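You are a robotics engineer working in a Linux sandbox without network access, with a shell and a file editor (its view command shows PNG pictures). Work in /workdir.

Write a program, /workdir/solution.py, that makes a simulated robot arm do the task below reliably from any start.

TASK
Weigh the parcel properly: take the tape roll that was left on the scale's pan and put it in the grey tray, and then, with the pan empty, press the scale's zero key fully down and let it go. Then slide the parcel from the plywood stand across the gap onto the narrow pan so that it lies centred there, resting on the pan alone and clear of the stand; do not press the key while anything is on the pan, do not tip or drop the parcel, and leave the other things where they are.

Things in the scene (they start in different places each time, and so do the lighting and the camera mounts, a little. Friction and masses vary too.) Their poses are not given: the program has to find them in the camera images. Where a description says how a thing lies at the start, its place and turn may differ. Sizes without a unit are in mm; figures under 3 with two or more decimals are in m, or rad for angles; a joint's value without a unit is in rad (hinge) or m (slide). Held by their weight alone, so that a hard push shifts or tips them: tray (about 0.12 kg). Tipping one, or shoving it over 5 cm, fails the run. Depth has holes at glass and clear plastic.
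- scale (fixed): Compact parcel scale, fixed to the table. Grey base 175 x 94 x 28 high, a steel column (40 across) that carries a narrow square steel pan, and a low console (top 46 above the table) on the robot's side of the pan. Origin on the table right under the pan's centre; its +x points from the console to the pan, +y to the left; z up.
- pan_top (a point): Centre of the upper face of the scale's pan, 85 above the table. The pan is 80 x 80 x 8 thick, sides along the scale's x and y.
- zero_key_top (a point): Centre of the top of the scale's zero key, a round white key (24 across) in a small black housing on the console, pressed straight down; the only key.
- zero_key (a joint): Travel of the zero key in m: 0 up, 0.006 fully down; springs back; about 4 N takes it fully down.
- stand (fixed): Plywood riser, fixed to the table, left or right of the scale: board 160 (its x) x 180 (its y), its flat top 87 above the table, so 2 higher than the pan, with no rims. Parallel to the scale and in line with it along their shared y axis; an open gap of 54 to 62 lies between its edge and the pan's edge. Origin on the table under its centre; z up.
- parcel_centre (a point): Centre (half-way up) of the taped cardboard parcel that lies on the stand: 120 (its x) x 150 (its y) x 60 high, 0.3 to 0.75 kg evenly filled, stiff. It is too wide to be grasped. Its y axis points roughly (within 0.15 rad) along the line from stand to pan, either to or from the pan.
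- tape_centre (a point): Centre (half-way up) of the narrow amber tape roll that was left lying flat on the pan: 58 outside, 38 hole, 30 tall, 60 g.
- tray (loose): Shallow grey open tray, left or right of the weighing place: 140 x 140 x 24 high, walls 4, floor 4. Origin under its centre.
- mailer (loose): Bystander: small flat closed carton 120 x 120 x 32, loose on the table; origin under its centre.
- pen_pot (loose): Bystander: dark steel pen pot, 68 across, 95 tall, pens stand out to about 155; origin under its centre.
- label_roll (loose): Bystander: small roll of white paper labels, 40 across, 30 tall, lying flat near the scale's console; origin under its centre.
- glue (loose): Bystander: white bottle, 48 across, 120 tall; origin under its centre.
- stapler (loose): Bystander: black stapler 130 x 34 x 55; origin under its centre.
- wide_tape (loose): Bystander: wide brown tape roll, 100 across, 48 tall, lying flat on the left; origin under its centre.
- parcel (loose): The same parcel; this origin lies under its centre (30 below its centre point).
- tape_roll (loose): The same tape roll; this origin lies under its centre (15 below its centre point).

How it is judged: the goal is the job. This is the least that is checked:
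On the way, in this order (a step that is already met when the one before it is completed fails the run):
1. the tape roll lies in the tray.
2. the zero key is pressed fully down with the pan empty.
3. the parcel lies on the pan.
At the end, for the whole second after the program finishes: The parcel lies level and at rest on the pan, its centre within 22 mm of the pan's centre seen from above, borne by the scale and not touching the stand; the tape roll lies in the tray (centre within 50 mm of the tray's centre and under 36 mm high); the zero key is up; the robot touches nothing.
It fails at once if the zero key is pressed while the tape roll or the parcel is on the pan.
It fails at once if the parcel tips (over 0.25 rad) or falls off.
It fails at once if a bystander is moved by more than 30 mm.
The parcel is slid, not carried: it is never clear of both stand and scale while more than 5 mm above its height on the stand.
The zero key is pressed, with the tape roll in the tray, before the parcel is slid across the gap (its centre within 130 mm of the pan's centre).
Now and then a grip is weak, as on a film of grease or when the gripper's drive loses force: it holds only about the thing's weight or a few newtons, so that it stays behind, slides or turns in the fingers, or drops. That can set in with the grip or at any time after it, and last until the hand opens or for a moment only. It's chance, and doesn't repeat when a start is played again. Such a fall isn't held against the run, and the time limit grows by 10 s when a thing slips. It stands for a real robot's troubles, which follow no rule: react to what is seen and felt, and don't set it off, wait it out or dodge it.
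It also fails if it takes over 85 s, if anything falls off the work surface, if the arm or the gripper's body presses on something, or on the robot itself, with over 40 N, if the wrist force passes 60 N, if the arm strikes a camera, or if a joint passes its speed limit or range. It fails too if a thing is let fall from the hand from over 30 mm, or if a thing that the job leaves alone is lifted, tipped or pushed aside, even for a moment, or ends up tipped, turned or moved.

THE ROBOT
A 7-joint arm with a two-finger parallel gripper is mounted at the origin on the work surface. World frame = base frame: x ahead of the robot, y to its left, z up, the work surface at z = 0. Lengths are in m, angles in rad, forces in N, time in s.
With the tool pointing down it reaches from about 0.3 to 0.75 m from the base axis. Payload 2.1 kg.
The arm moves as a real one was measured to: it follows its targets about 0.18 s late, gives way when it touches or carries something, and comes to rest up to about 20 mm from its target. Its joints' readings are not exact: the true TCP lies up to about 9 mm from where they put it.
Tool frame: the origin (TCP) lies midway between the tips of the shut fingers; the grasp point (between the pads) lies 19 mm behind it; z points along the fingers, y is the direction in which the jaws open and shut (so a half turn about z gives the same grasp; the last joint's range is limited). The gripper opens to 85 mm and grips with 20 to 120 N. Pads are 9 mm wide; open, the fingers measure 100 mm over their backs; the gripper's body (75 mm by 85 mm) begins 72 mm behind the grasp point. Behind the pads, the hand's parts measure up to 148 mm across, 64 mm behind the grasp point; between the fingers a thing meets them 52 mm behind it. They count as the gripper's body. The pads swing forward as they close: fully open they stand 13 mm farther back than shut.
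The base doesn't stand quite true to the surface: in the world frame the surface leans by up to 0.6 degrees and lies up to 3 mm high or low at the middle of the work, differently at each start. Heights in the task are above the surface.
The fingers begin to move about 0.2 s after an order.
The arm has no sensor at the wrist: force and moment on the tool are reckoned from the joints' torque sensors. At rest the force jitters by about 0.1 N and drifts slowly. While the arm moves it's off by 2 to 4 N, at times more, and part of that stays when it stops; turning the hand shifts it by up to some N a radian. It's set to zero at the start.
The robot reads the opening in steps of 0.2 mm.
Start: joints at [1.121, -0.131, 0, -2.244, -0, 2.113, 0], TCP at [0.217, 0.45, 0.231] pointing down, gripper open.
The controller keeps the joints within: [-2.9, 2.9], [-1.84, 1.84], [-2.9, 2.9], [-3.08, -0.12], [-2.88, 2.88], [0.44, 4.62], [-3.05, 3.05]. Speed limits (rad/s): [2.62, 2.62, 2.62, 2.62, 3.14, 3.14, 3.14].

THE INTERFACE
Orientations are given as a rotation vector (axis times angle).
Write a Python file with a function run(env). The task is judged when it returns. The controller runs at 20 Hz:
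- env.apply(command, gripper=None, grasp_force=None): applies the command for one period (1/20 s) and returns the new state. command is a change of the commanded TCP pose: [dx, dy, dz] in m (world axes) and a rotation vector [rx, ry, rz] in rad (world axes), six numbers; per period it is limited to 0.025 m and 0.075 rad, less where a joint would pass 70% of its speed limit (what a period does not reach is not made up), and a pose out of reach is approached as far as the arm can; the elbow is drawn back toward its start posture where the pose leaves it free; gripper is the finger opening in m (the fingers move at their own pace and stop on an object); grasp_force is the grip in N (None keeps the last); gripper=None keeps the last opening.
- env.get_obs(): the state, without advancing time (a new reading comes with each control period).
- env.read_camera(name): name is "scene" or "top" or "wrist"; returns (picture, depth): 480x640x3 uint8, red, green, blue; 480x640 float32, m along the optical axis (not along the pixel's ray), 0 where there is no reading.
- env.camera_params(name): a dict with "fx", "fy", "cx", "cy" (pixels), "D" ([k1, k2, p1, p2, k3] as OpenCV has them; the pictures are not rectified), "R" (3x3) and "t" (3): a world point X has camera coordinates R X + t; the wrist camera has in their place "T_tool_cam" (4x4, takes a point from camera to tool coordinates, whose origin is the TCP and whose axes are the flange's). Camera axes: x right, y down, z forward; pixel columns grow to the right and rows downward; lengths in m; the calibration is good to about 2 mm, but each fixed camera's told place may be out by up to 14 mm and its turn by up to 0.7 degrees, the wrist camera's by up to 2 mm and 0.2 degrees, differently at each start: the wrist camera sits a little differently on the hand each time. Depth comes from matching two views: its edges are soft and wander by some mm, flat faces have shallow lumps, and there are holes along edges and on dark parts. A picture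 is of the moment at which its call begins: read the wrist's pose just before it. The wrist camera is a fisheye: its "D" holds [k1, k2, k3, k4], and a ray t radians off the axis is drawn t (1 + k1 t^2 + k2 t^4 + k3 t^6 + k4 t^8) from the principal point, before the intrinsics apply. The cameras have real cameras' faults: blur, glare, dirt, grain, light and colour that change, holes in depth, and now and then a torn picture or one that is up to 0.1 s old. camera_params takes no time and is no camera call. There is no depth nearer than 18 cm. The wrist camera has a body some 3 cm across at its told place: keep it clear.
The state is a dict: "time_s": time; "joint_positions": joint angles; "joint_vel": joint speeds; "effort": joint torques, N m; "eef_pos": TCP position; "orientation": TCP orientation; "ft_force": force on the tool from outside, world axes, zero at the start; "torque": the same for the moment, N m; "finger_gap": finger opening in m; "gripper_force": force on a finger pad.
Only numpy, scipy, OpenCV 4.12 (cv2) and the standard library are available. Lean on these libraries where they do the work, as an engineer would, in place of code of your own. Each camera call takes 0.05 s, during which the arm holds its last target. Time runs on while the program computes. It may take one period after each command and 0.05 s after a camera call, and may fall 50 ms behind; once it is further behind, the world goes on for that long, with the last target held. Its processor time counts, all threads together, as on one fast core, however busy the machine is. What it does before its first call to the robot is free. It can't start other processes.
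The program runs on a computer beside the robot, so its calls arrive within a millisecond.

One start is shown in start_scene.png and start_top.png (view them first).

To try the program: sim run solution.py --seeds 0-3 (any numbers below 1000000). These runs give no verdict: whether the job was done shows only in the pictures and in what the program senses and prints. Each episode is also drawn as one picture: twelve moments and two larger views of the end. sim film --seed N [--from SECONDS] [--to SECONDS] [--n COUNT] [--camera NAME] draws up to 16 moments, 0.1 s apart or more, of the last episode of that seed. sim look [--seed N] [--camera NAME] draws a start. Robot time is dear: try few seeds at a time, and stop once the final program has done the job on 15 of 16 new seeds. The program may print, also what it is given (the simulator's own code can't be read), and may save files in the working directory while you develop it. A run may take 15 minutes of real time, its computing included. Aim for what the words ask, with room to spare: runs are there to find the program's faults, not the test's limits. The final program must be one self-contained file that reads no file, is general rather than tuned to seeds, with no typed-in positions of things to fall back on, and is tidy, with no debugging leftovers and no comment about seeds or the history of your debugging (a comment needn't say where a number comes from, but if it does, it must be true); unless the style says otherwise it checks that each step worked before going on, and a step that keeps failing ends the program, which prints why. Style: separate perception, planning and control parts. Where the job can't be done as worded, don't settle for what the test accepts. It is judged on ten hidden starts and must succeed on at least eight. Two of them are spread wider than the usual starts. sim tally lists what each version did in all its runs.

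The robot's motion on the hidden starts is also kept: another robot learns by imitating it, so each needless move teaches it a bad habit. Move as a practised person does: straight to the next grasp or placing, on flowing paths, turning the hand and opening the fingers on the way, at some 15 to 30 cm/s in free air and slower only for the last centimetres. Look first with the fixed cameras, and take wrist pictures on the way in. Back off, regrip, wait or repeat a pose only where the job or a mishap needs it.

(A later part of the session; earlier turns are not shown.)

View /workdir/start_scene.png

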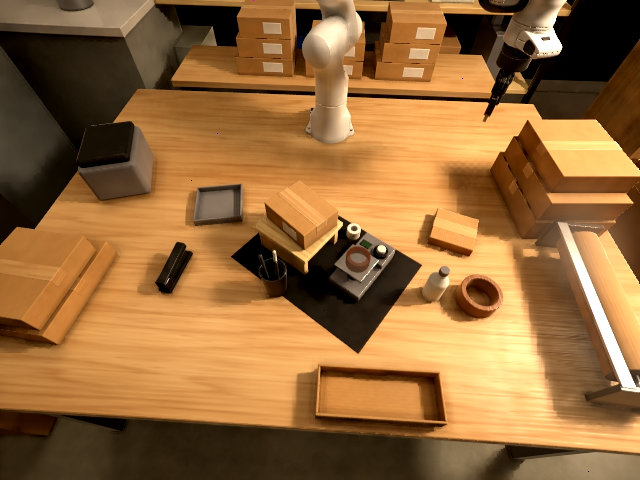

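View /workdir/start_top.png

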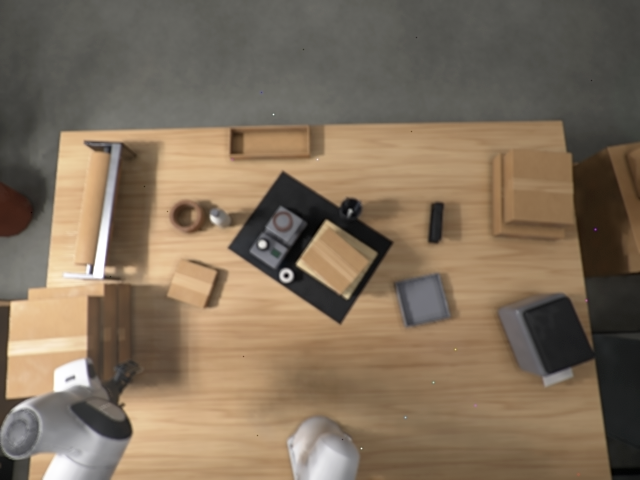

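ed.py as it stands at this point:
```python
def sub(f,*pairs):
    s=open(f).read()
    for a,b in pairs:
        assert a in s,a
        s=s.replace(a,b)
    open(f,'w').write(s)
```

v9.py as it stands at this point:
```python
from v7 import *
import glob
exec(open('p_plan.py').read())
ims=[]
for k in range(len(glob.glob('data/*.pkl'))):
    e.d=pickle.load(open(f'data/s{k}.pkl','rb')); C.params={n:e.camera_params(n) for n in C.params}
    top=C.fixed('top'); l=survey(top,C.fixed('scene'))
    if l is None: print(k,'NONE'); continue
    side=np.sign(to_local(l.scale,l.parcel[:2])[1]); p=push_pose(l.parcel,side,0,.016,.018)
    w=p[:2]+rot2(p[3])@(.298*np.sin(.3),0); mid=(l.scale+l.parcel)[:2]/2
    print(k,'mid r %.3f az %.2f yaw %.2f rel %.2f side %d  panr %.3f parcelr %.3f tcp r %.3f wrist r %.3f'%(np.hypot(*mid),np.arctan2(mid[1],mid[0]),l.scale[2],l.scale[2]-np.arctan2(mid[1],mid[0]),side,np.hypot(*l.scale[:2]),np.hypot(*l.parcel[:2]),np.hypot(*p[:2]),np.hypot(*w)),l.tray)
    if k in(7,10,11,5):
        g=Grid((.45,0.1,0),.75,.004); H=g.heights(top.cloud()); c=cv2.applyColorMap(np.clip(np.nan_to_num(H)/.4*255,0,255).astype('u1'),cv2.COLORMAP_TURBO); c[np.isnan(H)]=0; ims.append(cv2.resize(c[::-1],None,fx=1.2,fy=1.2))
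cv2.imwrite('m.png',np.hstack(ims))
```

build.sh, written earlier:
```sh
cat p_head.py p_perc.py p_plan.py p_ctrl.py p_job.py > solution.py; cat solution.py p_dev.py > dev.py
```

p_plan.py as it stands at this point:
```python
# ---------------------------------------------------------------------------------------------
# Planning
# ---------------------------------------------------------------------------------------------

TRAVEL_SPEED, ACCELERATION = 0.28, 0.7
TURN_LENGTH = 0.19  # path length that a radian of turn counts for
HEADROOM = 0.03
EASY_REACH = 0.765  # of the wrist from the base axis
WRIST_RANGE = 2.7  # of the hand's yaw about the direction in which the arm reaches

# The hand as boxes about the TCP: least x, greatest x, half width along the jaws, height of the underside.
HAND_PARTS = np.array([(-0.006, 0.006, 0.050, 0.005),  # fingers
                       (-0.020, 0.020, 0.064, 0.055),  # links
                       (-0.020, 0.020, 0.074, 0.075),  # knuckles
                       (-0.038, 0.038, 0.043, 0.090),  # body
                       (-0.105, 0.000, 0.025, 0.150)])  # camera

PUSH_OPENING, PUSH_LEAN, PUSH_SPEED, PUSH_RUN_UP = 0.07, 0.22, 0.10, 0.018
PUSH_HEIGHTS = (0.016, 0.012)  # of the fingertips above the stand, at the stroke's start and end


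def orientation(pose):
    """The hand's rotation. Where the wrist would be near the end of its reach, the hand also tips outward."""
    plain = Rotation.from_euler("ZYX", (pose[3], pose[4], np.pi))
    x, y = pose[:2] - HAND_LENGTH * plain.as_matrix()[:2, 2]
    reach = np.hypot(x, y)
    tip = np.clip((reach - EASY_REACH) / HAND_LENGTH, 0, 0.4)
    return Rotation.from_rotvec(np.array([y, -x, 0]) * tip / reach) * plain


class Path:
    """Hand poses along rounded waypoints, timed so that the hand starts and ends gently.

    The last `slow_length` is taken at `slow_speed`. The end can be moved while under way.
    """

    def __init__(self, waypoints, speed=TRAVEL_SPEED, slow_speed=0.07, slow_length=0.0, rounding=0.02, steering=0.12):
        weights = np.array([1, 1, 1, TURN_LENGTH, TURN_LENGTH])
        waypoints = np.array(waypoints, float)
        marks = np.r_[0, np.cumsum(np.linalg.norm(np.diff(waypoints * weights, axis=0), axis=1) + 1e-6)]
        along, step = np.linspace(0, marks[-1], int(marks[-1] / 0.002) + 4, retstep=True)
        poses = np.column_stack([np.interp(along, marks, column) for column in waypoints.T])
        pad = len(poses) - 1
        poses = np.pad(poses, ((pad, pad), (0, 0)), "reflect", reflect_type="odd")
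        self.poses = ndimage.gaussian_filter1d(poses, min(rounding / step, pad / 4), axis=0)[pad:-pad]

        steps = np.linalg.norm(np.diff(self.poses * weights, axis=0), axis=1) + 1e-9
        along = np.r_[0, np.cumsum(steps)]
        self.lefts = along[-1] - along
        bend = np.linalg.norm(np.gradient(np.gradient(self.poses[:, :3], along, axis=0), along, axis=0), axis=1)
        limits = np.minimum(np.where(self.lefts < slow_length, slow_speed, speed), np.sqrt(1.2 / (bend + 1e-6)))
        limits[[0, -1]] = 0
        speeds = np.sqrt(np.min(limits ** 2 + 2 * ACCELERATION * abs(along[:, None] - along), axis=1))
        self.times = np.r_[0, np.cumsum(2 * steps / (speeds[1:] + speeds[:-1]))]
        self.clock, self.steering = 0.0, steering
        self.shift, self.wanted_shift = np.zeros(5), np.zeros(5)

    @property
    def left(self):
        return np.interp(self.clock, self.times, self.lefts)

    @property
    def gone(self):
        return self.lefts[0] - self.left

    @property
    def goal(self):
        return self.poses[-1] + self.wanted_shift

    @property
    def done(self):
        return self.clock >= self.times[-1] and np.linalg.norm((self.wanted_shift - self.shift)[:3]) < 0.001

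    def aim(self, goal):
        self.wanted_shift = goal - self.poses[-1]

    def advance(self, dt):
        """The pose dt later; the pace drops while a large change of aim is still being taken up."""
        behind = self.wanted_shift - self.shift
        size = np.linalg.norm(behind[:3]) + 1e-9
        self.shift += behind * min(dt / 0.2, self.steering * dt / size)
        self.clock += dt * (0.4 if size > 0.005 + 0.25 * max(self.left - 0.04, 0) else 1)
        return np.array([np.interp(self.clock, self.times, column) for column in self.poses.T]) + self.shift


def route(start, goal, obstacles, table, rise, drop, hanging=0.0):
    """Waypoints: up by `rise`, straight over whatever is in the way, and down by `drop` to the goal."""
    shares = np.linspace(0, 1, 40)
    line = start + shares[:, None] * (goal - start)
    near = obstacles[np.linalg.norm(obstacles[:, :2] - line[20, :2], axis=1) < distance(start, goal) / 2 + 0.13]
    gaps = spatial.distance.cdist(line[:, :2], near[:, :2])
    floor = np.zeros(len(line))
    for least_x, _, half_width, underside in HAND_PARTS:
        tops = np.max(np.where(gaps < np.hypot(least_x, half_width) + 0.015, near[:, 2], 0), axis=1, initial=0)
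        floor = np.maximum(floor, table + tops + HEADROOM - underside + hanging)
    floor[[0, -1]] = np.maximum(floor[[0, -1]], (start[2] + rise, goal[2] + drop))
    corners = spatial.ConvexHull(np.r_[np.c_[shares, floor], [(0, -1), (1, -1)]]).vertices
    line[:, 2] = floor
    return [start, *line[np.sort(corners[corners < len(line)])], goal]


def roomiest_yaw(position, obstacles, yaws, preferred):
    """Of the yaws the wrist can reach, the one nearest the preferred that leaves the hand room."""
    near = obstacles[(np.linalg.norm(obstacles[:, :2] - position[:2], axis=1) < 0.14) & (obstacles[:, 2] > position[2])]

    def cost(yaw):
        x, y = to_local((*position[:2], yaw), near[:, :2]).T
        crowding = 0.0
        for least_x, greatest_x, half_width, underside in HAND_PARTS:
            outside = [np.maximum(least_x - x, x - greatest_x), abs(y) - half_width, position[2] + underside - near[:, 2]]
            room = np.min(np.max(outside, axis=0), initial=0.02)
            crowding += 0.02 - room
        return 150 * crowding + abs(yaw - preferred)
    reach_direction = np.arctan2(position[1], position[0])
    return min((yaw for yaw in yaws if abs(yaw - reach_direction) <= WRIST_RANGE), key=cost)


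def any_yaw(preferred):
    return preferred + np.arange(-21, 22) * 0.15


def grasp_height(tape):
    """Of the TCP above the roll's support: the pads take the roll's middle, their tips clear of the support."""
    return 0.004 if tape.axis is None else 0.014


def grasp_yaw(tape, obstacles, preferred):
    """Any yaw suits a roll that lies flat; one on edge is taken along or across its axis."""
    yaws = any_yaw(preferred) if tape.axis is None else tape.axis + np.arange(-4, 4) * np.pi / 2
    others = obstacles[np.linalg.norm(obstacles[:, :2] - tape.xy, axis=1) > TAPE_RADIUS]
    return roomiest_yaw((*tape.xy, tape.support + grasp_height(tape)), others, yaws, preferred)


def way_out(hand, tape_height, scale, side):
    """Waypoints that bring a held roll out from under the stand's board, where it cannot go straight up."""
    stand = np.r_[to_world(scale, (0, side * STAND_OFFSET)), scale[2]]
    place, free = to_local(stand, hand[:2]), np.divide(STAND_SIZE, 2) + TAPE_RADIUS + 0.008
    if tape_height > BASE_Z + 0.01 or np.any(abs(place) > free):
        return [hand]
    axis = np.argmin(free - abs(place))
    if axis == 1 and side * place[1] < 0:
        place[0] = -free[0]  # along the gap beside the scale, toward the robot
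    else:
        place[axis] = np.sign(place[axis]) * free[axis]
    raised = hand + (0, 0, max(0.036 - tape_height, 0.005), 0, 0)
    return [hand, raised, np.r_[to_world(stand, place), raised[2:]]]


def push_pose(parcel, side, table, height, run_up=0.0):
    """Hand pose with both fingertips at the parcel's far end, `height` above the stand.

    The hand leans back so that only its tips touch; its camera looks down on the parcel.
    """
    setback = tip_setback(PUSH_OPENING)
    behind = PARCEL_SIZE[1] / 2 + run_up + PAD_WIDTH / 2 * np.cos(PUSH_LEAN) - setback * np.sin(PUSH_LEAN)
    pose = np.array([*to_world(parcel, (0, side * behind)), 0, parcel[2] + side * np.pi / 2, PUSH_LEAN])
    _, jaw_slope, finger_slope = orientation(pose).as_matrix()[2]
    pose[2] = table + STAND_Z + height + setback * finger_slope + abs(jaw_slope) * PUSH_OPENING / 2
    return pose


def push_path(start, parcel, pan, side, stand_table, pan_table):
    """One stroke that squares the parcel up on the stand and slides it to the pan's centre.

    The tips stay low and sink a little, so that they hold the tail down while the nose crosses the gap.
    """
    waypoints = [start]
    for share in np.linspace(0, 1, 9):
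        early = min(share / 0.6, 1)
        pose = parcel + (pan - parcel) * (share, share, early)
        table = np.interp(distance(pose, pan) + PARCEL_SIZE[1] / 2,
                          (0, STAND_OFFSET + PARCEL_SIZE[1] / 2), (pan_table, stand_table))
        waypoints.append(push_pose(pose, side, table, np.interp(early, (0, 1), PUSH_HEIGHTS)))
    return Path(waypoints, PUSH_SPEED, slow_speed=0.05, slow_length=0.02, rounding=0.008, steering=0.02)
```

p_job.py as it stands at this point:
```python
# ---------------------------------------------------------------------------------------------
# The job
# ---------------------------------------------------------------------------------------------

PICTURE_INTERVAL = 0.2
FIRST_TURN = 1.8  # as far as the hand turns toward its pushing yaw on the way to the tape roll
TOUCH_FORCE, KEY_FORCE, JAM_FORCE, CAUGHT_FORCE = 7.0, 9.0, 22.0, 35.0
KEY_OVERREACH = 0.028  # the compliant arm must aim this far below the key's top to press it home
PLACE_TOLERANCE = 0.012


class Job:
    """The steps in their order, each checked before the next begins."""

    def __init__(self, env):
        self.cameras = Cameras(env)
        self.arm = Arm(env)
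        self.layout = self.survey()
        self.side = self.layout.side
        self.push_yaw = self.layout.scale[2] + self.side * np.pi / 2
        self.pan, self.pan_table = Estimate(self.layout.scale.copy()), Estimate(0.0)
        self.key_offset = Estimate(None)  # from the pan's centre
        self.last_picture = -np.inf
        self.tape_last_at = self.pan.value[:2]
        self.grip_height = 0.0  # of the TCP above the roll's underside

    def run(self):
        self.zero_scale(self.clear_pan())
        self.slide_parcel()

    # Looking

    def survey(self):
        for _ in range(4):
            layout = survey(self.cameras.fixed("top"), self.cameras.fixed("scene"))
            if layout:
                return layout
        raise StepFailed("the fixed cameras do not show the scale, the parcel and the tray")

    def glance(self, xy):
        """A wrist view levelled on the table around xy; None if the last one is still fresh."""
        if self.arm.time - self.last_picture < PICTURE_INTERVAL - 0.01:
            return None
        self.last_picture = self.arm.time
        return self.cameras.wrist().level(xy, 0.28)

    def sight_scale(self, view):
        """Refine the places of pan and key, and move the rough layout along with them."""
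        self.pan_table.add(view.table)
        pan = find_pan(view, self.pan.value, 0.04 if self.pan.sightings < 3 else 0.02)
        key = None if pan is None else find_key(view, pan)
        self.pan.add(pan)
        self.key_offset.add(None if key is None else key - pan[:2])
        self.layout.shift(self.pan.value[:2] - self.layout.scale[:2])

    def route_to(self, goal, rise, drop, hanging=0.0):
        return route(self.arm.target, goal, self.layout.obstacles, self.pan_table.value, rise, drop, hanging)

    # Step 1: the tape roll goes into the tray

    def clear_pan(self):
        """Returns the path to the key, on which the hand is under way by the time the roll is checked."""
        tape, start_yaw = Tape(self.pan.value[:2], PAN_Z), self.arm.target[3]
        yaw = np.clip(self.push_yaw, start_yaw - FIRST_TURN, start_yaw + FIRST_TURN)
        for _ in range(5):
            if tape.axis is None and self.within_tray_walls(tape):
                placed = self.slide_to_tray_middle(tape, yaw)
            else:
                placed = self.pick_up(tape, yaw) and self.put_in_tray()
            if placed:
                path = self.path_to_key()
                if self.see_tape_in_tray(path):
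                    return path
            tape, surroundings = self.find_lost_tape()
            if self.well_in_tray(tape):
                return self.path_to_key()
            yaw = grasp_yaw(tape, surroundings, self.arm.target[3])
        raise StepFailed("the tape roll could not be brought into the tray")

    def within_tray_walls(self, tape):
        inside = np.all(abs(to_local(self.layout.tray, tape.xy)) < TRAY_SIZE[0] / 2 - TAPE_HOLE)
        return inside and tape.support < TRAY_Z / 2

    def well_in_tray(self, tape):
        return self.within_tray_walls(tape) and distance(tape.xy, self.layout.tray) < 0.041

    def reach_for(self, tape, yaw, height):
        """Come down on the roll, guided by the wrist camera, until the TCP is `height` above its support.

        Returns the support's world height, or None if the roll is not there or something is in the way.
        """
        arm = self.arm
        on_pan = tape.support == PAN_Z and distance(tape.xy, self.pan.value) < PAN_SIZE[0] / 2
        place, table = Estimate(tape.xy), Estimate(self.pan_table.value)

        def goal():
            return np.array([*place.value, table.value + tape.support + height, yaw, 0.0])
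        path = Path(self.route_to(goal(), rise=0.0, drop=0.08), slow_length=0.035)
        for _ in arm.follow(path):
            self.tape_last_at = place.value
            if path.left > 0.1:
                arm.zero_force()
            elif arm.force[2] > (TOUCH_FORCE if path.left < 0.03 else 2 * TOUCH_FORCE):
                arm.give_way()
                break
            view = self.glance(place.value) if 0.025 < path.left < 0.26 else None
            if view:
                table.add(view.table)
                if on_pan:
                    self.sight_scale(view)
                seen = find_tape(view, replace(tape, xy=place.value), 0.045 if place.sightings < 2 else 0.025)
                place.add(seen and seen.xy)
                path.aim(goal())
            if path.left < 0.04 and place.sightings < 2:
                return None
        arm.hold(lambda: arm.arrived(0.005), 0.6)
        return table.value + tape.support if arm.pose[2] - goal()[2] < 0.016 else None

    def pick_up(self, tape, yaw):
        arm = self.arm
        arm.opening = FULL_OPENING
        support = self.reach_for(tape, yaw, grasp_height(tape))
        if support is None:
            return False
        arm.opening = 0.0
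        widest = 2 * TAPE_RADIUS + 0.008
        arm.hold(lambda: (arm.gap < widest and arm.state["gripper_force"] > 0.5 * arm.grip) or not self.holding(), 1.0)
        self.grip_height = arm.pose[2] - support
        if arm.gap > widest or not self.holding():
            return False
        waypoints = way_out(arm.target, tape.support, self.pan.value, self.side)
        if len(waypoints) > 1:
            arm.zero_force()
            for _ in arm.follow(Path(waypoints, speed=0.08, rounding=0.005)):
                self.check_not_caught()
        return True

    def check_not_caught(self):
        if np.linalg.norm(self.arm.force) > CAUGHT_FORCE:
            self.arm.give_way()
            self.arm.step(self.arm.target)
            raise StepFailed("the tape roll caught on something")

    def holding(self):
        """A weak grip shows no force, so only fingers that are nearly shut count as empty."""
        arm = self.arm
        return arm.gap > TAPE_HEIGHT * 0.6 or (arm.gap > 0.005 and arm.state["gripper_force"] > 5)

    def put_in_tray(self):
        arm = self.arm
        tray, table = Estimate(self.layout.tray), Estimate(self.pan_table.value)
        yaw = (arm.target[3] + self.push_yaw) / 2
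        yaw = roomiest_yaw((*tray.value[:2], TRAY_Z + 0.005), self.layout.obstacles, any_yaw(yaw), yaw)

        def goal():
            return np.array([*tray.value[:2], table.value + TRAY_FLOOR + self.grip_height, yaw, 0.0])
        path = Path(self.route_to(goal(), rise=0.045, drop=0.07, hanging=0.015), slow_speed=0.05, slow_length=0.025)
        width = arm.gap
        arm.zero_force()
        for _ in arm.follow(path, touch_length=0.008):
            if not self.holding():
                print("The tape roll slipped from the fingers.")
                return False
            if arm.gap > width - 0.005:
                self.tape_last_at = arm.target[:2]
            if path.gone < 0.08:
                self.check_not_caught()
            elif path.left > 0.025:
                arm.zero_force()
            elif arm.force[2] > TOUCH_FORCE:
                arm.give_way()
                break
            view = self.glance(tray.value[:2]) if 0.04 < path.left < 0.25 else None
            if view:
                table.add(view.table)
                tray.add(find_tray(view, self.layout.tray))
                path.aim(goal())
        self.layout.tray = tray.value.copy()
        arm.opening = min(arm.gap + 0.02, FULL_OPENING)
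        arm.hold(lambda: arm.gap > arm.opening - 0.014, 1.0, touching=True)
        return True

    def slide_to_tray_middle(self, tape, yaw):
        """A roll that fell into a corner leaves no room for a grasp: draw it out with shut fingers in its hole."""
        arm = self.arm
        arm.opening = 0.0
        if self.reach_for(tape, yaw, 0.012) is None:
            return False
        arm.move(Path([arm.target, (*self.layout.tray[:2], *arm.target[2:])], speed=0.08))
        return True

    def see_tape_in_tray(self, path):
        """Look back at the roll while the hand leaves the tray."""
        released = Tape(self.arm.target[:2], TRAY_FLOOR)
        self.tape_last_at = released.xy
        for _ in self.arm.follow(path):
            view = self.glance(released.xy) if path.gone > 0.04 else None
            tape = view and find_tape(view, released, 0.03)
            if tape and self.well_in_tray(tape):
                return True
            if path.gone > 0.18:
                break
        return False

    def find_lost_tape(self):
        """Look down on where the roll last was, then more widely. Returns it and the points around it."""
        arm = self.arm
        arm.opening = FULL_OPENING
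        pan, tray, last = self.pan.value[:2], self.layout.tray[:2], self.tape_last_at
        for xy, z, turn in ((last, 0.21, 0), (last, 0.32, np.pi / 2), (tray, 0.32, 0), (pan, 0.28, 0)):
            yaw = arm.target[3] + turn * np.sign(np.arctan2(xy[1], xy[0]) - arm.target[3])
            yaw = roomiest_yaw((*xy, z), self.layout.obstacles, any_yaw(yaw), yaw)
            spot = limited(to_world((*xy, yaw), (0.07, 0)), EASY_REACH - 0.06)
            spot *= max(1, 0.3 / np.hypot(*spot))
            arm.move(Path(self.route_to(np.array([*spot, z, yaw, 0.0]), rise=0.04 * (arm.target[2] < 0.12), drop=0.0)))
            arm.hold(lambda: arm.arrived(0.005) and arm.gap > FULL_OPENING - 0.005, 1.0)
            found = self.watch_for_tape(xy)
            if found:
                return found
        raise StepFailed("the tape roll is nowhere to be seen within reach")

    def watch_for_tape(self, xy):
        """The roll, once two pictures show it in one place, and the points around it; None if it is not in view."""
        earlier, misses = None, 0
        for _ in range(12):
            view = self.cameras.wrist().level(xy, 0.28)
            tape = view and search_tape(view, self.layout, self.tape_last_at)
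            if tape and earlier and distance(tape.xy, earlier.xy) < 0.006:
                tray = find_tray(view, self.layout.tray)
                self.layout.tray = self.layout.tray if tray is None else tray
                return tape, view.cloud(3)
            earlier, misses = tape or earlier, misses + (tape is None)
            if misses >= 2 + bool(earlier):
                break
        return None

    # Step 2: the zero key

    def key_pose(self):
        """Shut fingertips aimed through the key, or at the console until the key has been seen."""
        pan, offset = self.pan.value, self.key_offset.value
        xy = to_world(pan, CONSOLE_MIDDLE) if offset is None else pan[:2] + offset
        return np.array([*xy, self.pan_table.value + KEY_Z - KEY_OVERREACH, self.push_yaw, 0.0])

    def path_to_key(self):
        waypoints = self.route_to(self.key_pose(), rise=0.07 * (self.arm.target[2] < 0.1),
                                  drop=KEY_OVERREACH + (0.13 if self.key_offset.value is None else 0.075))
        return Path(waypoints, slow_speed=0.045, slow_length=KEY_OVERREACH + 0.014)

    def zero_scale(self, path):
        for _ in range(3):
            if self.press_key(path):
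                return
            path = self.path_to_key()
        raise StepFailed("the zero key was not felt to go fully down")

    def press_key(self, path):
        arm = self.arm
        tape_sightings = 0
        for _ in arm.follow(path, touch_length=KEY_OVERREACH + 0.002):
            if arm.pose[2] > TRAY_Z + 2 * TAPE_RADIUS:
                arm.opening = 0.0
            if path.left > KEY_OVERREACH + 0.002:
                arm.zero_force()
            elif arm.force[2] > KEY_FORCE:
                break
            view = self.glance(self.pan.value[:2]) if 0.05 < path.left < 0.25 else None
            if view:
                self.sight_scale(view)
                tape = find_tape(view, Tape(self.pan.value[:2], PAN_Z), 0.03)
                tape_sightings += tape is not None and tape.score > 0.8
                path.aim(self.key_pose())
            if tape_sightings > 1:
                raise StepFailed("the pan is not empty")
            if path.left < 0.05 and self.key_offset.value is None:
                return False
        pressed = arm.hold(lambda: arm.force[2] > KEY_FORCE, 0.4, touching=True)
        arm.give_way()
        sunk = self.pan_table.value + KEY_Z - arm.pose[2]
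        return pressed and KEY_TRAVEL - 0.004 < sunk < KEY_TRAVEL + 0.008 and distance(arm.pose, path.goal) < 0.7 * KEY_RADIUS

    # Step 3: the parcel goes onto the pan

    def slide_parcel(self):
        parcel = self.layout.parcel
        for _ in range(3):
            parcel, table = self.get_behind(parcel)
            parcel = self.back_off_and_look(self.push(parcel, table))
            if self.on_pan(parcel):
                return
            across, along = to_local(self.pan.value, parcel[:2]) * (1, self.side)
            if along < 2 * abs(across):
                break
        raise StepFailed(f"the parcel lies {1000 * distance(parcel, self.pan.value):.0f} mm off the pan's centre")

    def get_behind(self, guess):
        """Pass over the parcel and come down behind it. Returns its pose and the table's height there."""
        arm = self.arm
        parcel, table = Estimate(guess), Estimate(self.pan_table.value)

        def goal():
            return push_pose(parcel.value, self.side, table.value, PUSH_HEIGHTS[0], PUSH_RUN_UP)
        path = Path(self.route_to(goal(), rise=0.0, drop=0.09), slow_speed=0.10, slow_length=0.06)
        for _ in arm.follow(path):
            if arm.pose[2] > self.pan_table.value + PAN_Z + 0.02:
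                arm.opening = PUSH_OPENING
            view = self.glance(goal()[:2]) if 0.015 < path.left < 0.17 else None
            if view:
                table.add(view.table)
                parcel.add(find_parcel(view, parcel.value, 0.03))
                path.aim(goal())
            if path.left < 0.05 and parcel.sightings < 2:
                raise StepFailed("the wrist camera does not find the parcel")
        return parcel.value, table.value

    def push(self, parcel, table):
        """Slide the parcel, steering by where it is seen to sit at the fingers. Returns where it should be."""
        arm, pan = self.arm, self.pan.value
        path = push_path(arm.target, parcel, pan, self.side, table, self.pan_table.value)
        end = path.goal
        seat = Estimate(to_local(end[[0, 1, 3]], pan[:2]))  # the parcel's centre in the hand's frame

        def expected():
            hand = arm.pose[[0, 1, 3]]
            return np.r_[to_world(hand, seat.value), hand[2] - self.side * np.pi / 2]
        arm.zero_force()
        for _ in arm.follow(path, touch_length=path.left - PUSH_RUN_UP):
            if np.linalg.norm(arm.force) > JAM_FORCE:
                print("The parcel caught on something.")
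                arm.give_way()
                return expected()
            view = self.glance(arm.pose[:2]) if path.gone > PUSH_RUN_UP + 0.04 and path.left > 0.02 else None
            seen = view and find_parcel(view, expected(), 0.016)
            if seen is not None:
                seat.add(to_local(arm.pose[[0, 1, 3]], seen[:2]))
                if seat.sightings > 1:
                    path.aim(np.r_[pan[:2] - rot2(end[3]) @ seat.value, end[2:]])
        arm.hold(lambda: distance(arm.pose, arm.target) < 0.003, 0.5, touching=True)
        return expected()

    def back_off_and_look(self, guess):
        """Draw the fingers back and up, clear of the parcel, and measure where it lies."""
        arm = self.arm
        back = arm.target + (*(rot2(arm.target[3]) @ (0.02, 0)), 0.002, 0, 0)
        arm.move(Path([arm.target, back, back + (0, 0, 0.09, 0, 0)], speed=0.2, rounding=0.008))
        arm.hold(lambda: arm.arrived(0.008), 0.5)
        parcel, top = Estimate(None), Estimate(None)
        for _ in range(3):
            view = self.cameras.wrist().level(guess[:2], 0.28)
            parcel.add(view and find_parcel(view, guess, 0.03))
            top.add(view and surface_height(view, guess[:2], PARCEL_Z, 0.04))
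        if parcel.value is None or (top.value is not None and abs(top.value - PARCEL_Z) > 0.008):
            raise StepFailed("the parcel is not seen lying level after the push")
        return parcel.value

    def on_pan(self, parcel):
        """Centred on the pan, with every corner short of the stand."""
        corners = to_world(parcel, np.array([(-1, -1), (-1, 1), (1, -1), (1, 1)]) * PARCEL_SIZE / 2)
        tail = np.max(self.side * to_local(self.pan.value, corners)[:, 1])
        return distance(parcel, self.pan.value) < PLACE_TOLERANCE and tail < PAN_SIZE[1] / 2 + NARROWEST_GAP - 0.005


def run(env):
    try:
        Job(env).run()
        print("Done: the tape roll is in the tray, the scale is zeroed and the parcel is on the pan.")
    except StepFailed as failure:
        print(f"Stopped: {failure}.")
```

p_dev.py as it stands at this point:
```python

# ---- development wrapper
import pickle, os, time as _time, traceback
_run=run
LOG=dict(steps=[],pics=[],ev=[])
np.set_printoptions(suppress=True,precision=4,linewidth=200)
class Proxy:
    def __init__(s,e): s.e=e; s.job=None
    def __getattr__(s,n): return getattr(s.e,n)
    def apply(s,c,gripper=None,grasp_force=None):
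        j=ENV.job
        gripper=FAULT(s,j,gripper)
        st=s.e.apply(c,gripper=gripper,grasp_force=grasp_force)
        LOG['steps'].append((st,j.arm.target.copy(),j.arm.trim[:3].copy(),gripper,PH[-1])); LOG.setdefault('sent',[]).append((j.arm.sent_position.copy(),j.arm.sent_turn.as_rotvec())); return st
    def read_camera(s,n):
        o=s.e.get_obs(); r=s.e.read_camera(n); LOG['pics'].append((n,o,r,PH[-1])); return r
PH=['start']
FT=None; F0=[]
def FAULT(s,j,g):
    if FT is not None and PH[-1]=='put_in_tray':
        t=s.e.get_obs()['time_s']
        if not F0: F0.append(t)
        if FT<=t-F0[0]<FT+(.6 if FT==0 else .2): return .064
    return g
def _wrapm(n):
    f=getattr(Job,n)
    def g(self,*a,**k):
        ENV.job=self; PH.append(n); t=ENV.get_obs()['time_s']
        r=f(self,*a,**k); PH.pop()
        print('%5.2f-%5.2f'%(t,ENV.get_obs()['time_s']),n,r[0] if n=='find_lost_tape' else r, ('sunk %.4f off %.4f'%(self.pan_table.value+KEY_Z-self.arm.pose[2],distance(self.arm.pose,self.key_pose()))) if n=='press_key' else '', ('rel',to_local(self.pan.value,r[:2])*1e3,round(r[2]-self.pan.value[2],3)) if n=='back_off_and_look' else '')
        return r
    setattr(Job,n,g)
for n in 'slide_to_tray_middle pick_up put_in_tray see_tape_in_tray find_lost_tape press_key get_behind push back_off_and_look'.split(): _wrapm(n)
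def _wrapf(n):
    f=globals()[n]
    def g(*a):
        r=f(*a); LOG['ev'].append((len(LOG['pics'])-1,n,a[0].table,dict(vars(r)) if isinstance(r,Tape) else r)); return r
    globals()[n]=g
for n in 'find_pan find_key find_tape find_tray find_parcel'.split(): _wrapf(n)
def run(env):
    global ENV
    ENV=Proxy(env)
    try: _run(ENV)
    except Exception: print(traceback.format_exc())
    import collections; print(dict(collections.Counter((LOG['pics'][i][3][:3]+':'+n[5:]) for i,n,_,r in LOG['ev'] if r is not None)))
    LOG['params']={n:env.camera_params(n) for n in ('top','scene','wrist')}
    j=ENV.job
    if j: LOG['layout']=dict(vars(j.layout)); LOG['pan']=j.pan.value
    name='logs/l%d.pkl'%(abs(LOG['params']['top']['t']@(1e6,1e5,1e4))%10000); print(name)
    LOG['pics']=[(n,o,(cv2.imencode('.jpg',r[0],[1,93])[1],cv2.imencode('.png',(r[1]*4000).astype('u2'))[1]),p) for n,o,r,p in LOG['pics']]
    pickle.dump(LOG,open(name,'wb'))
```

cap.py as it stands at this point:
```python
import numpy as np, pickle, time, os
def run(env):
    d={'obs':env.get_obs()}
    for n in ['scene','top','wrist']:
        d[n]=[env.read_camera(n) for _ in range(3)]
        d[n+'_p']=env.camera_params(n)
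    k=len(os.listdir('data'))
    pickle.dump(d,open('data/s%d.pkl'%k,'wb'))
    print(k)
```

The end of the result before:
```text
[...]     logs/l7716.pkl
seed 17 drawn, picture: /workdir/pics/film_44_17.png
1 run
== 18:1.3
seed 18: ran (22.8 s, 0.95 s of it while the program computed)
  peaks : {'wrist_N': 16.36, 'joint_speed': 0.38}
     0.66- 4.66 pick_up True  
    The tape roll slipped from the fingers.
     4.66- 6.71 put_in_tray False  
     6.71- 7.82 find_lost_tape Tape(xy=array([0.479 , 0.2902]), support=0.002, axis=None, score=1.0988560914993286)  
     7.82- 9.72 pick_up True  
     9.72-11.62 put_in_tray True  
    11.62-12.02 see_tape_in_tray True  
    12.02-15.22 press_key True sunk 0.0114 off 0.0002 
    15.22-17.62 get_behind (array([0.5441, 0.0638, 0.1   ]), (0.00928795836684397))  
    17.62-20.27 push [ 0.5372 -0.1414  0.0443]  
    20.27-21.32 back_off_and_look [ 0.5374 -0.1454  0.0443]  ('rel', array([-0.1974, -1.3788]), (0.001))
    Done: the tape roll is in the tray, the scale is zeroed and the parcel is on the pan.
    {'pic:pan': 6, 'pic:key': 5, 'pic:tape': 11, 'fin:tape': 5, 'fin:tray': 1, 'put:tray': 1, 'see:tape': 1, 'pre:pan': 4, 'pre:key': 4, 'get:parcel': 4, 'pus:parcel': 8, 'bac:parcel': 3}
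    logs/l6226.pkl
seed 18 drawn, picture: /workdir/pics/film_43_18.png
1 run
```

```bash
cd /workdir; python3 - <<'E'
from ed import sub
sub('p_plan.py',("        self.clock, self.steering = 0.0, steering\n","        self.clock, self.steering = 0.0, steering\n        self.waiting, self.waited = False, 0.0\n"),
('''    def advance(self, dt):''','''    def wait(self):
        """Make no headway in the next period. Returns the time spent waiting so far."""
        self.waiting = True
        return self.waited

    def advance(self, dt):'''),
("        self.clock += dt * (0.4 if size > 0.005 + 0.25 * max(self.left - 0.04, 0) else 1)\n","""        if self.waiting:
            self.waiting, self.waited = False, self.waited + dt
        else:
            self.clock += dt * (0.4 if size > 0.005 + 0.25 * max(self.left - 0.04, 0) else 1)
"""))
sub('p_job.py',("path.left < 0.04 and place.sightings < 2:","path.left < 0.045 and place.sightings < 2 and path.wait() > PATIENCE:"),
("path.left < 0.05 and parcel.sightings < 2:","path.left < 0.06 and parcel.sightings < 2 and path.wait() > PATIENCE:"),
("path.left < 0.05 and self.key_offset.value is None:","path.left < KEY_OVERREACH + 0.09 and self.key_offset.value is None and path.wait() > PATIENCE:"),
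("PICTURE_INTERVAL = 0.2\n","PICTURE_INTERVAL = 0.2\nPATIENCE = 1.2  # how long the hand hovers for a thing that it has not yet seen well\n"),
("KEY_TRAVEL + 0.008","KEY_TRAVEL + 0.010"),
("                path.aim(goal())\n        self.layout.tray =","""                path.aim(goal())
            if path.left < 0.06 and not tray.sightings and path.wait() > PATIENCE:
                raise StepFailed("the wrist camera does not find the tray")
        self.layout.tray ="""))
sub('p_dev.py',("    import collections;","""    if ENV.job:
        j=ENV.job; a=[p for p in LOG['pics'] if p[0]=='scene'][0]; v1=j.cameras.fixed('scene'); v0=replace(v1,picture=a[2][0],depth=a[2][1])
        v0.level(WORK_MIDDLE,.45); v1.level(WORK_MIDDLE,.45)
        p0=find_rectangle(v0,j.pan.value,PAN_SIZE,PAN_Z,.035,.002); p1=find_rectangle(v1,j.pan.value,PARCEL_SIZE,PARCEL_Z-.002,.04,.002)
        print('scene check',None if p0 is None or p1 is None else (to_local(p0,p1[:2])*1e3).round(1))
    import collections;"""))
E
sh build.sh
sed 's/^EASY_REACH = 0.765/EASY_REACH = 0.665/' dev.py > t1.py
sed 's/if np.linalg.norm(arm.force) > JAM_FORCE:/if np.linalg.norm(arm.force) > JAM_FORCE or (path.gone > 0.11 and not F0 and not F0.append(1)):/' dev.py > t2.py
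(sim run t1.py --seeds 1 > o1.txt & sim run t2.py --seeds 19 > o2.txt; wait); cat o1.txt o2.txt | sed 's/(forces smoothed.*limit)//; s/np.float64//g'
sed -i "s/range(3)/range(1)/; s/k=len(os.listdir('data'))/k=os.getpid()/; s/data\/s%d/data\/n%d/" cap.py; sim run cap.py --seeds 100-127 | tail -1; i=16; for f in data/n*; do mv $f data/s$i.pkl; i=$((i+1)); done; python3 v9.py | tail -28
```

```text
seed 1: ran (18.73 s, 0.33 s of it while the program computed)
  peaks : {'wrist_N': 13.58, 'joint_speed': 0.26}
  printed:
     0.29- 4.04 pick_up True  
     4.04- 7.64 put_in_tray True  
     7.64- 8.04 see_tape_in_tray True  
     8.04-11.19 press_key True sunk 0.0066 off 0.0004 
    11.19-13.69 get_behind (array([0.6884, 0.0423, 0.3335]), (0.003586601103277355))  
    13.69-16.19 push [0.6289 0.2223 0.3634]  
    16.19-17.24 back_off_and_look [0.6289 0.2223 0.3634]  ('rel', array([-1.975 , -1.4649]), (0.015))
    Done: the tape roll is in the tray, the scale is zeroed and the parcel is on the pan.
    scene check [1.9 0.1]
    {'pic:pan': 5, 'pic:key': 4, 'pic:tape': 4, 'put:tray': 3, 'see:tape': 1, 'pre:pan': 5, 'pre:key': 5, 'get:parcel': 4, 'pus:parcel': 7, 'bac:parcel': 3}
    logs/l7951.pkl
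seed 1 drawn, picture: /workdir/pics/film_46_1.png
1 run
seed 19: ran (20.2 s, 0.35 s of it while the program computed)
  peaks : {'wrist_N': 16.44, 'joint_speed': 0.53}
  printed:
     0.30- 4.00 pick_up True  
     4.00- 6.90 put_in_tray True  
     6.90- 7.30 see_tape_in_tray True  
     7.30-10.20 press_key True sunk 0.0069 off 0.0029 
    10.20-12.60 get_behind (array([ 0.6304,  0.0503, -0.7165]), (0.0062222334281441215))  
    The parcel caught on something.
    12.60-13.80 push [ 0.5797 -0.0034 -0.7068]  
    13.80-14.90 back_off_and_look [ 0.5734 -0.0138 -0.7068]  ('rel', array([  4.153 , 107.7226]), (-0.007))
    14.90-15.95 get_behind (array([ 0.5734, -0.0138, -0.7068]), (0.005411870437197932))  
    15.95-17.60 push [ 0.5015 -0.0909 -0.7023]  
    17.60-18.70 back_off_and_look [ 0.4989 -0.0939 -0.7023]  ('rel', array([-1.2523, -1.5575]), (-0.002))
    Done: the tape roll is in the tray, the scale is zeroed and the parcel is on the pan.
    scene check [0.  0.3]
    {'pic:pan': 6, 'pic:key': 6, 'pic:tape': 6, 'put:tray': 5, 'see:tape': 1, 'pre:pan': 2, 'pre:key': 1, 'get:parcel': 8, 'pus:parcel': 6, 'bac:parcel': 6}
    logs/l25.pkl
seed 19 drawn, picture: /workdir/pics/film_45_19.png
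1 run
28 run
16 mid r 0.613 az -0.14 yaw -0.20 rel -0.06 side 1  panr 0.615 parcelr 0.626 tcp r 0.635 wrist r 0.656 [ 0.353 -0.439 -0.6  ]
17 mid r 0.641 az 0.17 yaw -0.10 rel -0.27 side -1  panr 0.681 parcelr 0.611 tcp r 0.605 wrist r 0.614 [ 0.357  0.263 -0.15 ]
18 mid r 0.679 az 0.00 yaw 0.16 rel 0.16 side -1  panr 0.675 parcelr 0.695 tcp r 0.732 wrist r 0.774 [ 0.412 -0.303  0.15 ]
19 mid r 0.488 az -0.16 yaw 0.00 rel 0.16 side 1  panr 0.505 parcelr 0.488 tcp r 0.501 wrist r 0.528 [ 0.452 -0.432  0.   ]
20 mid r 0.578 az 0.18 yaw 0.08 rel -0.10 side 1  panr 0.570 parcelr 0.600 tcp r 0.638 wrist r 0.683 [0.357 0.434 0.6  ]
21 mid r 0.588 az 0.22 yaw -0.10 rel -0.32 side -1  panr 0.631 parcelr 0.558 tcp r 0.551 wrist r 0.559 [ 0.563 -0.331  0.45 ]
22 mid r 0.566 az -0.09 yaw -0.08 rel 0.01 side 1  panr 0.580 parcelr 0.568 tcp r 0.582 wrist r 0.609 [ 0.476 -0.438  0.   ]
23 mid r 0.496 az 0.14 yaw 0.28 rel 0.14 side -1  panr 0.500 parcelr 0.511 tcp r 0.542 wrist r 0.583 [ 0.565  0.416 -0.3  ]
24 mid r 0.640 az -0.04 yaw -0.46 rel -0.42 side -1  panr 0.690 parcelr 0.599 tcp r 0.576 wrist r 0.567 [0.404 0.276 0.   ]
25 mid r 0.642 az -0.10 yaw -0.06 rel 0.04 side 1  panr 0.655 parcelr 0.643 tcp r 0.665 wrist r 0.696 [ 0.585  0.241 -0.15 ]
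26 mid r 0.624 az 0.18 yaw 0.08 rel -0.10 side 1  panr 0.620 parcelr 0.641 tcp r 0.678 wrist r 0.721 [ 0.502 -0.459  0.15 ]
27 mid r 0.499 az -0.04 yaw 0.38 rel 0.42 side 1  panr 0.542 parcelr 0.470 tcp r 0.465 wrist r 0.477 [0.518 0.3   0.   ]
28 mid r 0.602 az 0.04 yaw -0.32 rel -0.36 side 1  panr 0.569 parcelr 0.649 tcp r 0.706 wrist r 0.765 [0.458 0.312 0.   ]
29 mid r 0.524 az 0.07 yaw 0.20 rel 0.13 side -1  panr 0.532 parcelr 0.534 tcp r 0.571 wrist r 0.616 [ 0.488 -0.354  0.   ]
30 mid r 0.472 az -0.16 yaw 0.44 rel 0.60 side 1  panr 0.532 parcelr 0.423 tcp r 0.379 wrist r 0.357 [0.518 0.282 0.   ]
31 mid r 0.629 az 0.12 yaw 0.20 rel 0.08 side -1  panr 0.641 parcelr 0.633 tcp r 0.662 wrist r 0.699 [ 0.435 -0.378  0.15 ]
32 mid r 0.492 az 0.24 yaw 0.22 rel -0.02 side -1  panr 0.499 parcelr 0.506 tcp r 0.539 wrist r 0.582 [0.313 0.408 0.45 ]
33 mid r 0.516 az 0.16 yaw -0.22 rel -0.38 side -1  panr 0.547 parcelr 0.499 tcp r 0.500 wrist r 0.517 [ 0.492  0.352 -0.15 ]
34 mid r 0.691 az -0.08 yaw -0.10 rel -0.02 side -1  panr 0.702 parcelr 0.695 tcp r 0.713 wrist r 0.740 [ 0.376  0.345 -0.15 ]
35 mid r 0.524 az 0.20 yaw 0.22 rel 0.02 side 1  panr 0.530 parcelr 0.535 tcp r 0.569 wrist r 0.611 [ 0.43  -0.408  0.3  ]
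36 mid r 0.616 az 0.01 yaw 0.10 rel 0.09 side 1  panr 0.633 parcelr 0.613 tcp r 0.627 wrist r 0.652 [ 0.403  0.322 -0.3  ]
37 mid r 0.487 az -0.21 yaw -0.24 rel -0.03 side -1  panr 0.504 parcelr 0.488 tcp r 0.515 wrist r 0.555 [ 0.422  0.442 -0.3  ]
38 mid r 0.551 az -0.08 yaw -0.10 rel -0.02 side 1  panr 0.565 parcelr 0.557 tcp r 0.584 wrist r 0.621 [ 0.44  -0.306  0.   ]
39 mid r 0.566 az 0.07 yaw 0.08 rel 0.01 side -1  panr 0.574 parcelr 0.574 tcp r 0.608 wrist r 0.651 [0.404 0.462 0.   ]
40 mid r 0.505 az 0.17 yaw 0.44 rel 0.27 side 1  panr 0.538 parcelr 0.489 tcp r 0.494 wrist r 0.515 [ 0.493 -0.351  0.45 ]
41 mid r 0.517 az 0.21 yaw -0.32 rel -0.53 side -1  panr 0.569 parcelr 0.478 tcp r 0.447 wrist r 0.434 [ 0.504 -0.303  0.3  ]
42 mid r 0.524 az 0.05 yaw 0.42 rel 0.37 side 1  panr 0.560 parcelr 0.502 tcp r 0.504 wrist r 0.521 [0.355 0.392 0.15 ]
43 mid r 0.522 az -0.01 yaw 0.10 rel 0.11 side 1  panr 0.545 parcelr 0.517 tcp r 0.534 wrist r 0.563 [ 0.398 -0.305  0.3  ]
```

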